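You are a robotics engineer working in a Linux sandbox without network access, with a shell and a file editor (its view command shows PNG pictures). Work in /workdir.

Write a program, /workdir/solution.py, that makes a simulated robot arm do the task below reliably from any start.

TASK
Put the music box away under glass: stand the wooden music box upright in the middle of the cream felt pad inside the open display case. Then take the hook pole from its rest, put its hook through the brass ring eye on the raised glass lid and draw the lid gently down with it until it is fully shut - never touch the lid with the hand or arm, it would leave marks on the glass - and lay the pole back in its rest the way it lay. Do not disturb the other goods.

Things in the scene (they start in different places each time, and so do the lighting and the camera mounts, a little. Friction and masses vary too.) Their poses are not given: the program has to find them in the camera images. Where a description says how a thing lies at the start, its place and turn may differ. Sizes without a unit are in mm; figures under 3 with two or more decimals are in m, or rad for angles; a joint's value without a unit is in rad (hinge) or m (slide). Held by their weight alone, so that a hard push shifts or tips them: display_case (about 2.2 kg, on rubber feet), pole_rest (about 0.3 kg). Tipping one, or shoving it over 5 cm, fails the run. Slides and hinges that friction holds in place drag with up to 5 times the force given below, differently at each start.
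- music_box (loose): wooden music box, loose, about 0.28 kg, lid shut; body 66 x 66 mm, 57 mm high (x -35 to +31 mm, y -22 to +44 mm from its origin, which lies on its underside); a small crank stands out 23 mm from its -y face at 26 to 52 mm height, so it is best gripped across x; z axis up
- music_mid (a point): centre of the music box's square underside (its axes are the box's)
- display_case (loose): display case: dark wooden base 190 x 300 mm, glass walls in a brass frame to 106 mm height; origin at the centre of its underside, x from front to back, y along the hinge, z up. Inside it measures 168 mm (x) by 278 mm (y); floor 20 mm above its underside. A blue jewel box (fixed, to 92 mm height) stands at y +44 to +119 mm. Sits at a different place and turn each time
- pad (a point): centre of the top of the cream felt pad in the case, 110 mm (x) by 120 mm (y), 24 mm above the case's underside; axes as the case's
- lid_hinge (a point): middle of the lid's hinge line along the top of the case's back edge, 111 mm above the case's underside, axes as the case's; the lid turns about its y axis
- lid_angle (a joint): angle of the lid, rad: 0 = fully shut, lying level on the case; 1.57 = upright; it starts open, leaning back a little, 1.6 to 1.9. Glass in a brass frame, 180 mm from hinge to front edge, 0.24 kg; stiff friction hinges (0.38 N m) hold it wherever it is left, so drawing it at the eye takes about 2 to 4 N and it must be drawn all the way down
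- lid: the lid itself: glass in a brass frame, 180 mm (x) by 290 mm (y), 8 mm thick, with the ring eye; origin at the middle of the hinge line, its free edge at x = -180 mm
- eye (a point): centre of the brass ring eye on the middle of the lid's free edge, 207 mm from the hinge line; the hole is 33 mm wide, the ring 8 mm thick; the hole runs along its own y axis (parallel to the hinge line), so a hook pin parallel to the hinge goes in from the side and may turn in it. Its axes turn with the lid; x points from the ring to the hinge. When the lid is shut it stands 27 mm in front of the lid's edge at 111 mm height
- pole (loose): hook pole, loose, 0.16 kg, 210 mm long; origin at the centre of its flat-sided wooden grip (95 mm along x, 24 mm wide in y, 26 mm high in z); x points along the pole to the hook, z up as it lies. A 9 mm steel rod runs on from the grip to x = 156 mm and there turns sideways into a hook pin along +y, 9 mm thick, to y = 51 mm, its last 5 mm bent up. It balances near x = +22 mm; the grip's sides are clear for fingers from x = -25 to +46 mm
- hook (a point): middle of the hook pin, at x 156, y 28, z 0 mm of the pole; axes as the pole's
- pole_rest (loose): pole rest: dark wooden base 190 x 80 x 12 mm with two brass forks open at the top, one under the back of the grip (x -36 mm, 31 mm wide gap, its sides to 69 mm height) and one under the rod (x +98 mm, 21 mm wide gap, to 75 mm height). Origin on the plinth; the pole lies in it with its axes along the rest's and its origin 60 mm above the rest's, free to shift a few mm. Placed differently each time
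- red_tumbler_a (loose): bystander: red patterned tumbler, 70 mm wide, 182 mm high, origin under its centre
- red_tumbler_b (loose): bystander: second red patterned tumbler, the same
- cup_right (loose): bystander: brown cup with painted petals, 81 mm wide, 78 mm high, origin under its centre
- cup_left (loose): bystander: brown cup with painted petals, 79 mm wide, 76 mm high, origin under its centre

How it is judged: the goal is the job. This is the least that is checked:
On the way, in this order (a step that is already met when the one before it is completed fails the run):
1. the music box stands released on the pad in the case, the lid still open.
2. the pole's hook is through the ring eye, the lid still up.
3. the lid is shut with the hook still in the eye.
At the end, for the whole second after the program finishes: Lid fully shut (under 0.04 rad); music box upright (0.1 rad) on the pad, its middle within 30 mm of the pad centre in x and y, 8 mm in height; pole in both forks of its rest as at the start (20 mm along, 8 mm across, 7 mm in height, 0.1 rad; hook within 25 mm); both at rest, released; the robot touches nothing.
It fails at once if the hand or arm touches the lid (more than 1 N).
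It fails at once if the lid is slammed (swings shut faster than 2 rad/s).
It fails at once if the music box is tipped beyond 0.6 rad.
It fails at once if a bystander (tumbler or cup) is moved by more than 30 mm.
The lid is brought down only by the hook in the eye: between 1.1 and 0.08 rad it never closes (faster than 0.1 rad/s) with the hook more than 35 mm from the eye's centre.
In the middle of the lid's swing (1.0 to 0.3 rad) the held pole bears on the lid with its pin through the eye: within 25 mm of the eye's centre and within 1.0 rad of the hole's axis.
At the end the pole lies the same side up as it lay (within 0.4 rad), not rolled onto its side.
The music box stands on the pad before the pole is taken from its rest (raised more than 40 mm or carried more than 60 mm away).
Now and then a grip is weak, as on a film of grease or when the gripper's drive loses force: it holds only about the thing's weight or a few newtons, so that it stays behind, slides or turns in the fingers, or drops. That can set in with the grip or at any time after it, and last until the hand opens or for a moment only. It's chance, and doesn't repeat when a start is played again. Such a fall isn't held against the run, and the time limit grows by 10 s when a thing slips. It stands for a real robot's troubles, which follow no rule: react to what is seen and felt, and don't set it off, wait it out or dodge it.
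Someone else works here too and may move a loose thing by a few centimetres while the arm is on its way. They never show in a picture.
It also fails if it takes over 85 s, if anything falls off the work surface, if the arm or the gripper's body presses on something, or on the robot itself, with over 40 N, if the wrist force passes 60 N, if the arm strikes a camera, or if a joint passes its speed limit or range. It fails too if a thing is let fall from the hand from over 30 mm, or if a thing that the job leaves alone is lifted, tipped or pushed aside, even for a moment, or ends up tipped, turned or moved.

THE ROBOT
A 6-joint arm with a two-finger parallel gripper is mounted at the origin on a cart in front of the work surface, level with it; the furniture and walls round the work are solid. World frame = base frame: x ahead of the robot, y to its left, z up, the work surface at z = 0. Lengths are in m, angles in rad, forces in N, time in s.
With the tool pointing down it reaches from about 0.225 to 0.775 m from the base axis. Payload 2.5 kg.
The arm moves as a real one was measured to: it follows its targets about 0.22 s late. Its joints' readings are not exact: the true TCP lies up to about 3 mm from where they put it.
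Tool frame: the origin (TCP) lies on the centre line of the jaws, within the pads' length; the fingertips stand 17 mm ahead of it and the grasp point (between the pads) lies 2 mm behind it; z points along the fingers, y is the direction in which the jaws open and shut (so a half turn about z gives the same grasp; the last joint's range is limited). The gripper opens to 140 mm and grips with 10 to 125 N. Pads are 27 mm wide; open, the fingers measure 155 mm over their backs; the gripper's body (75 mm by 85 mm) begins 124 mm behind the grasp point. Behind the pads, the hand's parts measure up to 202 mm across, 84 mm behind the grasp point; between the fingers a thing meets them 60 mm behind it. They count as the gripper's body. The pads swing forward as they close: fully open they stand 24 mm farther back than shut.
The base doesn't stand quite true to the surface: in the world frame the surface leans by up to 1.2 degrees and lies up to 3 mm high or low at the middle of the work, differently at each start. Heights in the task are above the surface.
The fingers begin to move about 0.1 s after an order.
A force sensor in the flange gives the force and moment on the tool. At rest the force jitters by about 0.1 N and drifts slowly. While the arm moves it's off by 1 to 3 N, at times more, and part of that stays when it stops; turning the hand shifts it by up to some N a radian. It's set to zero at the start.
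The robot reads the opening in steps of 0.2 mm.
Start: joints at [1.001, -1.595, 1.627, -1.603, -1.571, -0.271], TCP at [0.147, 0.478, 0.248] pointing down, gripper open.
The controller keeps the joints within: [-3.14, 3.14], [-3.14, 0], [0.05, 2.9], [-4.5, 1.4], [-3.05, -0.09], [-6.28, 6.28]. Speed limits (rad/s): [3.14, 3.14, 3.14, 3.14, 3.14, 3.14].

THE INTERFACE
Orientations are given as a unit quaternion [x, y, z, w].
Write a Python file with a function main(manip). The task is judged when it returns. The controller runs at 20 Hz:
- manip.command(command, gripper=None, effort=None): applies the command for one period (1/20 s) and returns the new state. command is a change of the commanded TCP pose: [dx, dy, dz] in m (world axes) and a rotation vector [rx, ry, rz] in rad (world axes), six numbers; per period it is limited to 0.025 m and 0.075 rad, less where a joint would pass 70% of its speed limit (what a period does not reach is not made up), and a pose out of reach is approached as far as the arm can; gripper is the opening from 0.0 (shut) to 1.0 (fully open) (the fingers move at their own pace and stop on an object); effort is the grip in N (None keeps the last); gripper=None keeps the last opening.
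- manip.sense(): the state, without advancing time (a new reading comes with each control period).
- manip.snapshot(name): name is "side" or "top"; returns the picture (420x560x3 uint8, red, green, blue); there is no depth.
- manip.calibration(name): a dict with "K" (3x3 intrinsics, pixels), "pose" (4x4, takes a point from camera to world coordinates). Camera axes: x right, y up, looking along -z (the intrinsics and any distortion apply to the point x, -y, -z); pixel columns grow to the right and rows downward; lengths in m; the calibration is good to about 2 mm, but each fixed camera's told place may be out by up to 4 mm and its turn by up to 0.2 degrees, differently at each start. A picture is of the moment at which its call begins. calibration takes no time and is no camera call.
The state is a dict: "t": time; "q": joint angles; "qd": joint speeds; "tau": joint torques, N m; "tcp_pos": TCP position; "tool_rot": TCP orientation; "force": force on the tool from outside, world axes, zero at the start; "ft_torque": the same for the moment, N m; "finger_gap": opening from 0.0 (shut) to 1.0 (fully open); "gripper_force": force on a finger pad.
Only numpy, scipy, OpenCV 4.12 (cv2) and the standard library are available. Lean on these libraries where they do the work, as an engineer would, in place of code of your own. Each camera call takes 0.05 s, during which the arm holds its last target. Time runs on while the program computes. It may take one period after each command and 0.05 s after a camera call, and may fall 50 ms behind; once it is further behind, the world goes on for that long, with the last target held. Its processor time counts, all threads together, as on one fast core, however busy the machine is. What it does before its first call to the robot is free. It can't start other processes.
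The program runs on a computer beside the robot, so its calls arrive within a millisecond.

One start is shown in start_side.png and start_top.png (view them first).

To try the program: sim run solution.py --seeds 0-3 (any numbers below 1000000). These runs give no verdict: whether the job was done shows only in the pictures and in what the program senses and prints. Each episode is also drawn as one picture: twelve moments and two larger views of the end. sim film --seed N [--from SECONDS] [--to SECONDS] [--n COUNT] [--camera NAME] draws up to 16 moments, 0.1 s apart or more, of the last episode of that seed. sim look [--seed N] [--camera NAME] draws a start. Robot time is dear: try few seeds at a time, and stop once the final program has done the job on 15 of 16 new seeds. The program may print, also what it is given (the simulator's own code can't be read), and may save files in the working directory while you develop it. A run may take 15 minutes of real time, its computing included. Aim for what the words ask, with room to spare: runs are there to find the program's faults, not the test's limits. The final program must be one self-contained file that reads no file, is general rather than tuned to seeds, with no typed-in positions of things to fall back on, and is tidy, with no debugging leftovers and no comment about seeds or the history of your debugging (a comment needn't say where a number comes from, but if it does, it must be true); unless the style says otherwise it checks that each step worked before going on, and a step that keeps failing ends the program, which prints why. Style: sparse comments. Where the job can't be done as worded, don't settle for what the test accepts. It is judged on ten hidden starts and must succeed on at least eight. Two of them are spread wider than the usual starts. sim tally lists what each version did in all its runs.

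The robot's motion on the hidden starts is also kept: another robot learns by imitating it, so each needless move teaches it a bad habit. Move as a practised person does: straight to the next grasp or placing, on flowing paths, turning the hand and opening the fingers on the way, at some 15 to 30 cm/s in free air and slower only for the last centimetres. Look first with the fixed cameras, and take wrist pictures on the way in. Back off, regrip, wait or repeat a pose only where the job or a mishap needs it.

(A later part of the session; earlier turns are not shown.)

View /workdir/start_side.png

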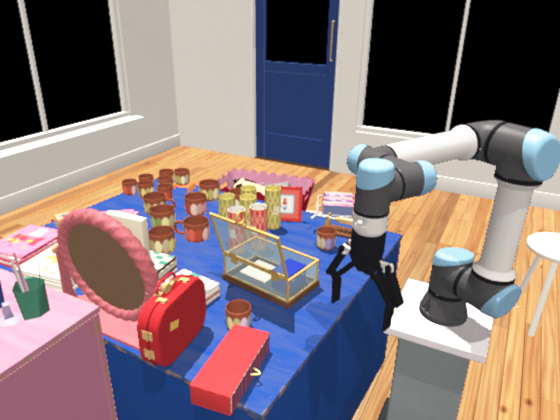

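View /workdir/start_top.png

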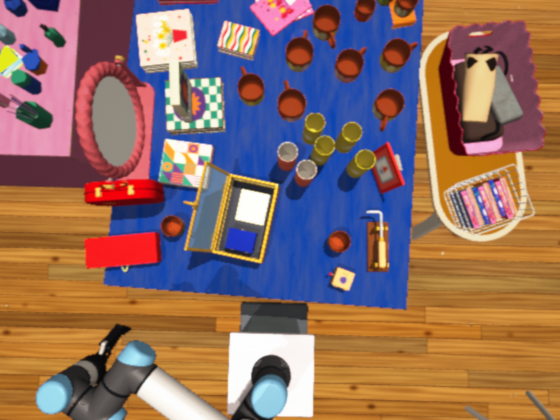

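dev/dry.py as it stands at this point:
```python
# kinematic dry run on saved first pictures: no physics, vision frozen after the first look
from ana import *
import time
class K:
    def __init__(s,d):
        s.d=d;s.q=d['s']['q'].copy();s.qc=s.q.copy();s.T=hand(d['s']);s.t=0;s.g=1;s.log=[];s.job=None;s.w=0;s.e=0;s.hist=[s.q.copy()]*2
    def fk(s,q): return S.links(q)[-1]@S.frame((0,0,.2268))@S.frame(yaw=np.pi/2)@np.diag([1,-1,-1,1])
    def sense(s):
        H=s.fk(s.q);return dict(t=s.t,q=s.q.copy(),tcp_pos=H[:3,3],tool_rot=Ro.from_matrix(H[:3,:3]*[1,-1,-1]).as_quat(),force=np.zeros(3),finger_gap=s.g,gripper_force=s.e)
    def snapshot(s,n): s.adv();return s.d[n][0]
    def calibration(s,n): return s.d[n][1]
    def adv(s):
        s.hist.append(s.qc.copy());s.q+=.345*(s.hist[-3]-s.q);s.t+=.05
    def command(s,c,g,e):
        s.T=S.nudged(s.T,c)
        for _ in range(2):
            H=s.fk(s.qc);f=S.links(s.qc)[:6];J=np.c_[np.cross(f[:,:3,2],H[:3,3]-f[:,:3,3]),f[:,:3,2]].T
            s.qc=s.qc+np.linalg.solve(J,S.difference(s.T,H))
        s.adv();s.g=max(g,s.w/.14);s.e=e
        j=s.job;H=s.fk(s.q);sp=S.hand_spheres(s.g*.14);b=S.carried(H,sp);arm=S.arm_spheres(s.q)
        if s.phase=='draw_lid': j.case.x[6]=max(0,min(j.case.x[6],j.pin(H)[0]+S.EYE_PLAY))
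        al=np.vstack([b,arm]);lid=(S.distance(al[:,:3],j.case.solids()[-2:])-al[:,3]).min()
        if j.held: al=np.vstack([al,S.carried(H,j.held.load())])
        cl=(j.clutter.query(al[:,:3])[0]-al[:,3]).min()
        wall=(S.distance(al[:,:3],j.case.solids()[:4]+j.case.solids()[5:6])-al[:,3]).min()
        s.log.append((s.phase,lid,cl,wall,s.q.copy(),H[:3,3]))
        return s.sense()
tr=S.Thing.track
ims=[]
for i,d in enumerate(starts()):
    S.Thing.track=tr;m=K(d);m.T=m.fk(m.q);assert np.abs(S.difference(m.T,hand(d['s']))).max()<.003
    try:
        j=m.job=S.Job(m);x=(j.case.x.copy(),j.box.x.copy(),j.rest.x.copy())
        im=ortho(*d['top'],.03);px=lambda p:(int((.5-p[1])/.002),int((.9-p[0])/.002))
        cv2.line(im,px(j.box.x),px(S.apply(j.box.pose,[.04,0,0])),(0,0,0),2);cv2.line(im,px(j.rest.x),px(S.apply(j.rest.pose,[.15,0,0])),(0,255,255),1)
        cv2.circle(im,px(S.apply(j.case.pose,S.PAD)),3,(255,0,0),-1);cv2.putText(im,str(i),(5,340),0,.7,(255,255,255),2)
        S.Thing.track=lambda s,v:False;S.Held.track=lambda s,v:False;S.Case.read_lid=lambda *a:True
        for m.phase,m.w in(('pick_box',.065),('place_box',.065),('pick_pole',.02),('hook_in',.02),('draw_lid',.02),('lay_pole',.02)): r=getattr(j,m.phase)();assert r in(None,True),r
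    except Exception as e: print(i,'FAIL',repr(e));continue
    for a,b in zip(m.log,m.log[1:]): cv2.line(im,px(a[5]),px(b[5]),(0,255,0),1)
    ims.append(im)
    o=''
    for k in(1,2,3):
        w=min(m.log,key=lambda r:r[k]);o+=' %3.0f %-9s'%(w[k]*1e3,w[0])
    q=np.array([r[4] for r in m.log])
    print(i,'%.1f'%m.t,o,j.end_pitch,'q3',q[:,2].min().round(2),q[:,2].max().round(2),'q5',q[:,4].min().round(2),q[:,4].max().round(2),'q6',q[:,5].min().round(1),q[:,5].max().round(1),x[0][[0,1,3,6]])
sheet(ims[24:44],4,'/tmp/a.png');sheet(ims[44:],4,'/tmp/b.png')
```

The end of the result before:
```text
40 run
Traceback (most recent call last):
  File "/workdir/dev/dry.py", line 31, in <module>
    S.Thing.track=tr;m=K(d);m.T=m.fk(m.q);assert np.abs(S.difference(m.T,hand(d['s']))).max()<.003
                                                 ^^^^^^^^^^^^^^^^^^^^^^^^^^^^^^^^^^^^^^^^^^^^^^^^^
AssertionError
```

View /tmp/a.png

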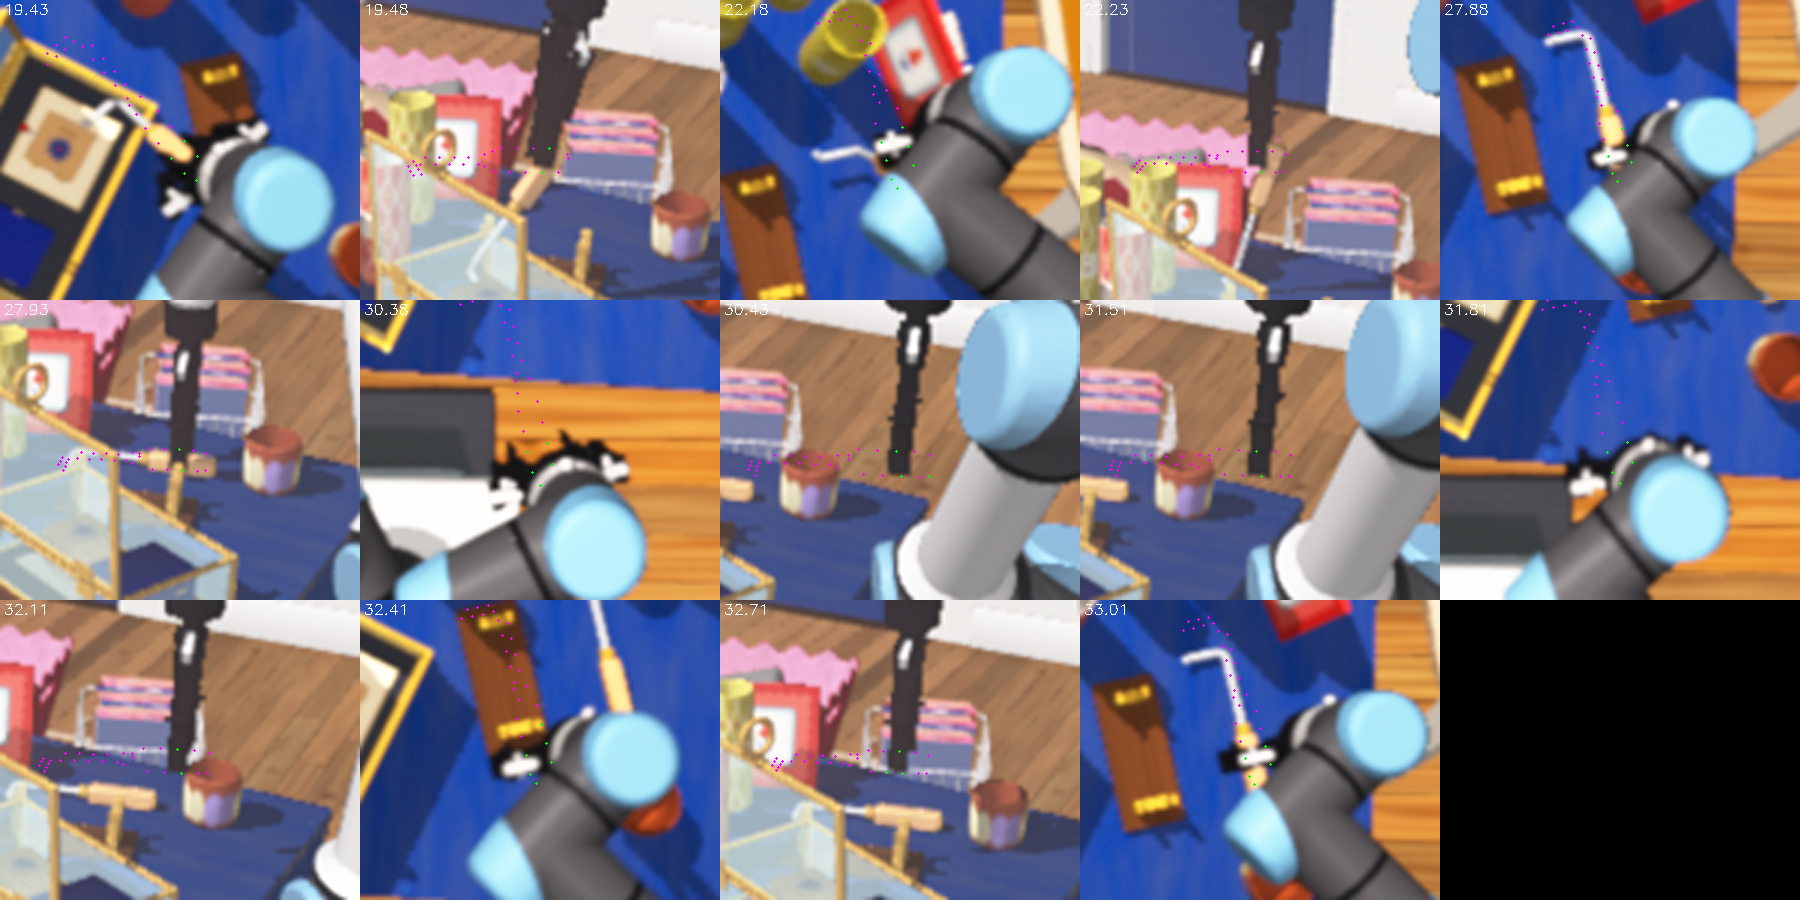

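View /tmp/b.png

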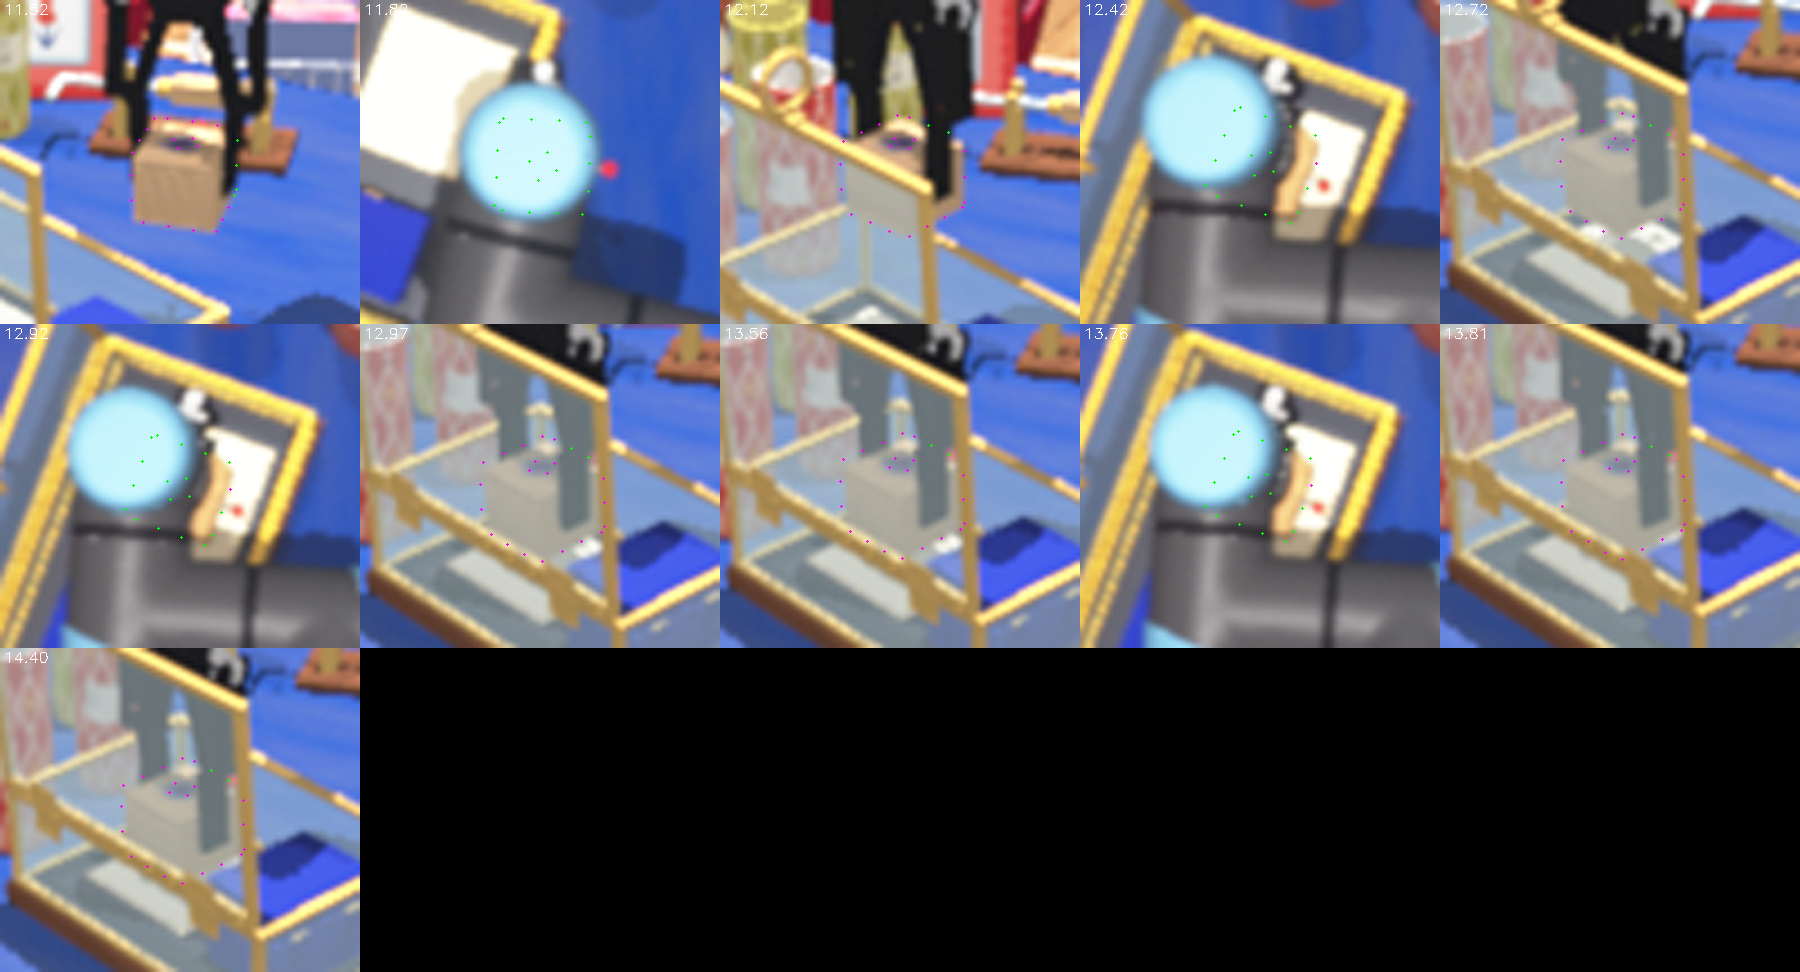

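```bash
cd /workdir/dev; sed -i 's/S.frame(yaw=np.pi\/2)@np.diag/S.frame(yaw=-np.pi\/2)@np.diag/' dry.py; sed -i 's/^        S.Thing.track=lambda s,v:False;/        S.shows_box_lid=lambda *a:True;S.Job.box_on_pad=lambda *a:True;S.Thing.track=lambda s,v:False;/; s/^    S.Thing.track=tr;/    S.shows_box_lid=sb;S.Thing.track=tr;/; s/^tr=S.Thing.track/tr=S.Thing.track;sb=S.shows_box_lid/' dry.py; OMP_NUM_THREADS=1 python3 dry.py
```

```text
0 23.5   56 pick_pole  25 lay_pole   12 lay_pole  0.45 q3 1.22 2.06 q5 -2.03 -1.25 q6 -1.9 -0.3 [0.56 0.16 1.43 1.69]
1 24.5   70 lay_pole   39 lay_pole   12 lay_pole  0.45 q3 1.42 2.24 q5 -1.99 -1.24 q6 -1.5 -0.3 [0.49 0.14 1.11 1.85]
2 24.1   44 pick_pole  38 hook_in    12 lay_pole  0.45 q3 1.54 2.14 q5 -2.01 -1.23 q6 -2.5 -0.3 [0.48 0.16 1.3  1.63]
3 24.1   68 pick_pole  37 hook_in    12 lay_pole  0.45 q3 1.17 2.1 q5 -2.0 -1.24 q6 -1.5 -0.3 [0.63 0.1  1.13 1.77]
4 24.5   40 pick_pole  41 hook_in    12 lay_pole  0.45 q3 1.16 2.18 q5 -2.01 -1.23 q6 -3.2 -0.3 [0.57 0.1  1.2  1.61]
5 23.7   69 pick_pole  39 hook_in    12 lay_pole  0.45 q3 1.52 2.1 q5 -2.0 -1.25 q6 -2.2 -0.3 [0.51 0.18 1.13 1.78]
6 23.4   70 lay_pole   35 hook_in    11 lay_pole  0.45 q3 1.36 2.18 q5 -2.01 -1.24 q6 -1.6 -0.3 [0.54 0.13 1.23 1.9 ]
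7 24.3   55 pick_pole  43 lay_pole   12 lay_pole  0.45 q3 1.42 2.11 q5 -2.01 -1.23 q6 -2.0 -0.3 [0.55 0.1  1.18 1.68]
8 25.1   69 pick_box   40 lay_pole   12 lay_pole  0.45 q3 1.36 1.99 q5 -2.02 -1.24 q6 -1.7 -0.3 [0.53 0.12 1.37 1.87]
9 24.9   70 lay_pole   16 lay_pole   12 lay_pole  0.45 q3 1.35 2.13 q5 -2.02 -1.24 q6 -4.8 -0.3 [0.5  0.19 1.37 1.83]
10 23.8   67 pick_pole  54 hook_in    12 lay_pole  0.45 q3 1.53 2.19 q5 -2.01 -1.24 q6 -2.4 -0.3 [0.49 0.1  1.15 1.75]
11 22.7   46 pick_pole  30 hook_in    12 lay_pole  0.45 q3 1.54 2.22 q5 -2.03 -1.25 q6 -1.8 -0.3 [0.49 0.02 1.11 1.64]
12 24.7   58 pick_pole -14 lay_pole   12 lay_pole  0.85 q3 0.99 2.11 q5 -2.36 -1.25 q6 -1.5 -0.2 [0.64 0.09 1.16 1.7 ]
13 23.5   43 pick_pole  32 hook_in    12 lay_pole  0.45 q3 1.33 2.17 q5 -2.01 -1.24 q6 -2.4 -0.3 [0.56 0.12 1.19 1.62]
14 25.4   70 pick_pole  54 hook_in    12 lay_pole  0.45 q3 1.48 2.03 q5 -2.02 -1.25 q6 -1.6 -0.2 [0.49 0.2  1.4  1.79]
15 23.8   68 pick_pole  69 hook_in    12 lay_pole  0.45 q3 1.55 2.18 q5 -2.01 -1.23 q6 -3.1 -0.3 [0.5  0.09 1.12 1.76]
16 24.4   70 pick_pole  33 lay_pole   12 lay_pole  0.45 q3 1.26 2.05 q5 -2.02 -1.25 q6 -1.5 -0.3 [0.59 0.16 1.22 1.79]
17 24.0   50 pick_pole  25 lay_pole   12 lay_pole  0.45 q3 1.2 1.87 q5 -2.0 -1.23 q6 -1.5 -0.3 [0.61 0.14 1.23 1.66]
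18 23.7   70 lay_pole   53 hook_in    12 lay_pole  0.45 q3 1.55 1.98 q5 -2.01 -1.24 q6 -1.5 -0.3 [0.51 0.12 1.13 1.88]
19 23.6   56 pick_pole  24 hook_in    12 lay_pole  0.45 q3 1.42 2.16 q5 -1.99 -1.24 q6 -1.7 -0.3 [0.56 0.17 1.12 1.69]
20 24.1   60 pick_pole  64 lay_pole   12 lay_pole  0.45 q3 1.2 2.23 q5 -2.03 -1.25 q6 -3.4 -0.3 [0.59 0.03 1.29 1.72]
21 22.5   70 lay_pole   34 hook_in    10 lay_pole  0.45 q3 1.22 2.06 q5 -2.02 -1.25 q6 -2.0 -0.3 [0.6  0.09 1.13 1.8 ]
22 23.7   45 pick_pole  41 hook_in    12 lay_pole  0.45 q3 1.47 2.15 q5 -2.01 -1.25 q6 -1.5 -0.3 [0.48 0.2  1.24 1.63]
23 23.0   70 lay_pole   43 hook_in    10 lay_pole  0.45 q3 1.37 1.98 q5 -2.02 -1.25 q6 -1.6 -0.3 [0.56 0.08 1.14 1.8 ]
24 24.6   70 lay_pole   64 place_box  12 lay_pole  0.45 q3 1.22 2.16 q5 -2.01 -1.24 q6 -1.9 -0.3 [0.57 0.05 1.4  1.86]
25 23.8   56 pick_pole  57 lay_pole   12 lay_pole  0.45 q3 1.57 2.25 q5 -2.01 -1.25 q6 -1.5 -0.3 [0.48 0.22 1.31 1.69]
26 23.4   70 pick_pole  48 hook_in    12 lay_pole  0.45 q3 1.26 2.08 q5 -2.01 -1.24 q6 -1.6 -0.3 [0.59 0.15 1.2  1.79]
27 23.7   70 lay_pole   39 hook_in    12 lay_pole  0.45 q3 1.29 2.15 q5 -2.0 -1.25 q6 -1.4 -0.3 [0.59 0.15 1.12 1.91]
28 24.2   60 pick_pole  44 hook_in    12 lay_pole  0.45 q3 1.2 2.04 q5 -2.0 -1.25 q6 -1.4 -0.3 [0.61 0.14 1.14 1.71]
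29 24.1   70 lay_pole   38 hook_in    12 lay_pole  0.45 q3 1.3 2.02 q5 -2.01 -1.24 q6 -1.6 -0.3 [0.57 0.13 1.26 1.88]
30 25.2   66 pick_pole  52 lay_pole   12 lay_pole  0.45 q3 1.45 2.17 q5 -2.02 -1.25 q6 -2.1 -0.3 [0.5  0.17 1.36 1.75]
31 23.7   43 pick_box   86 lay_pole   12 lay_pole  0.45 q3 1.46 2.08 q5 -2.02 -1.24 q6 -2.1 -0.3 [0.5  0.12 1.27 1.72]
32 24.7   70 lay_pole   57 lay_pole   12 lay_pole  0.45 q3 1.15 2.01 q5 -2.02 -1.25 q6 -2.8 -0.3 [0.63 0.09 1.22 1.8 ]
33 23.9   52 pick_pole  69 lay_pole   12 lay_pole  0.45 q3 1.52 2.04 q5 -2.0 -1.23 q6 -2.5 -0.3 [0.52 0.17 1.22 1.67]
34 24.4   39 pick_pole  17 hook_in    12 lay_pole  0.45 q3 1.27 2.07 q5 -2.01 -1.25 q6 -1.5 -0.3 [0.6  0.14 1.18 1.6 ]
35 25.0   70 lay_pole   37 lay_pole   12 lay_pole  0.45 q3 1.13 2.08 q5 -2.03 -1.25 q6 -2.4 -0.3 [0.6  0.07 1.33 1.83]
36 23.2   43 pick_pole  31 lay_pole   12 lay_pole  0.45 q3 1.38 2.1 q5 -2.01 -1.25 q6 -1.7 -0.3 [0.58 0.11 1.11 1.62]
37 24.8   70 lay_pole   32 lay_pole   12 lay_pole  0.45 q3 1.37 2.17 q5 -2.0 -1.25 q6 -2.6 -0.3 [0.55 0.15 1.16 1.84]
38 23.6   40 pick_box   44 hook_in    11 pick_box  0.45 q3 1.23 2.04 q5 -2.01 -1.25 q6 -3.2 -0.3 [ 0.55 -0.01  1.35  1.79]
39 24.7   28 pick_pole  46 hook_in    12 lay_pole  0.45 q3 1.29 2.18 q5 -2.02 -1.26 q6 -3.5 -0.3 [0.52 0.03 1.38 1.6 ]
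40 24.8   64 pick_pole  23 hook_in    12 lay_pole  0.45 q3 1.35 2.03 q5 -2.02 -1.24 q6 -2.8 -0.3 [0.52 0.11 1.43 1.75]
41 24.5   67 pick_pole  45 hook_in    12 lay_pole  0.45 q3 1.47 2.04 q5 -2.01 -1.23 q6 -1.7 -0.3 [0.51 0.09 1.22 1.75]
42 23.8   67 pick_pole  38 hook_in    12 lay_pole  0.45 q3 1.45 2.21 q5 -1.99 -1.24 q6 -1.4 -0.3 [0.54 0.18 1.17 1.76]
43 23.4   70 lay_pole   42 hook_in    12 lay_pole  0.45 q3 1.33 2.09 q5 -2.0 -1.23 q6 -1.9 -0.3 [0.58 0.07 1.15 1.83]
44 23.9   65 lay_pole   -1 lay_pole   12 lay_pole  0.65 q3 1.09 1.96 q5 -2.22 -1.25 q6 -1.6 -0.3 [0.62 0.13 1.33 1.77]
45 25.0   69 pick_pole  20 lay_pole   12 lay_pole  0.45 q3 1.04 2.09 q5 -2.01 -1.24 q6 -2.0 -0.3 [0.63 0.11 1.3  1.78]
46 23.9   61 pick_box   62 hook_in    12 lay_pole  0.45 q3 1.61 2.07 q5 -2.01 -1.25 q6 -2.2 -0.3 [0.47 0.15 1.17 1.85]
47 24.1   48 pick_pole  38 hook_in    12 lay_pole  0.45 q3 1.36 2.0 q5 -2.0 -1.24 q6 -1.5 -0.3 [0.5  0.16 1.16 1.65]
48 24.5   44 pick_pole  32 lay_pole   12 lay_pole  0.45 q3 1.15 1.99 q5 -2.0 -1.24 q6 -2.7 -0.3 [0.64 0.13 1.16 1.63]
49 23.8   70 lay_pole   75 hook_in     7 place_box 0.45 q3 1.36 2.02 q5 -2.01 -1.23 q6 -1.7 -0.3 [0.51 0.18 1.45 1.84]
50 24.1   54 pick_pole  24 hook_in     9 lay_pole  0.45 q3 1.34 2.21 q5 -2.02 -1.24 q6 -1.8 -0.3 [0.53 0.13 1.42 1.69]
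51 24.6   37 pick_pole  62 lay_pole   12 lay_pole  0.45 q3 0.91 2.16 q5 -2.03 -1.26 q6 -2.7 -0.3 [0.63 0.06 1.44 1.64]
52 24.5   63 pick_box   46 lay_pole   12 lay_pole  0.45 q3 1.44 2.25 q5 -2.01 -1.23 q6 -1.6 -0.3 [0.48 0.21 1.41 1.84]
53 24.0   42 pick_pole  55 lay_pole   12 lay_pole  0.45 q3 1.37 2.16 q5 -2.02 -1.24 q6 -3.2 -0.3 [0.55 0.15 1.24 1.61]
54 23.0   43 pick_pole  40 hook_in    12 lay_pole  0.45 q3 1.29 2.18 q5 -2.02 -1.25 q6 -1.5 -0.3 [0.59 0.11 1.15 1.62]
55 24.0   70 lay_pole   41 hook_in    12 lay_pole  0.45 q3 1.32 1.99 q5 -2.01 -1.24 q6 -1.6 -0.3 [0.56 0.09 1.24 1.82]
56 24.3   70 lay_pole   62 lay_pole   12 lay_pole  0.45 q3 1.3 2.14 q5 -2.03 -1.25 q6 -2.2 -0.3 [0.55 0.13 1.41 1.85]
57 24.6   68 pick_pole  39 hook_in    12 lay_pole  0.45 q3 1.4 2.18 q5 -2.03 -1.25 q6 -1.7 -0.3 [0.53 0.11 1.3  1.78]
58 24.8   28 pick_box   34 lay_pole   12 lay_pole  0.45 q3 1.38 1.98 q5 -2.0 -1.24 q6 -2.6 -0.3 [0.47 0.04 1.37 1.69]
59 23.5   49 pick_pole  24 lay_pole   12 lay_pole  0.45 q3 1.17 2.1 q5 -2.04 -1.26 q6 -1.7 -0.3 [0.58 0.15 1.45 1.66]
60 23.9   70 lay_pole   14 hook_in    12 lay_pole  0.45 q3 1.26 2.18 q5 -2.01 -1.24 q6 -2.7 -0.3 [0.58 0.12 1.23 1.85]
61 25.1   62 lay_pole  -13 lay_pole   12 lay_pole  0.85 q3 1.0 2.19 q5 -2.4 -1.25 q6 -2.3 -0.3 [0.64 0.09 1.32 1.74]
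62 24.5   70 lay_pole   34 hook_in    12 lay_pole  0.45 q3 1.32 2.17 q5 -2.03 -1.25 q6 -4.9 -0.3 [0.54 0.13 1.43 1.86]
63 23.4   70 lay_pole   54 pick_pole  12 lay_pole  0.45 q3 1.14 2.2 q5 -2.01 -1.24 q6 -2.5 -0.3 [0.62 0.07 1.13 1.9 ]
```

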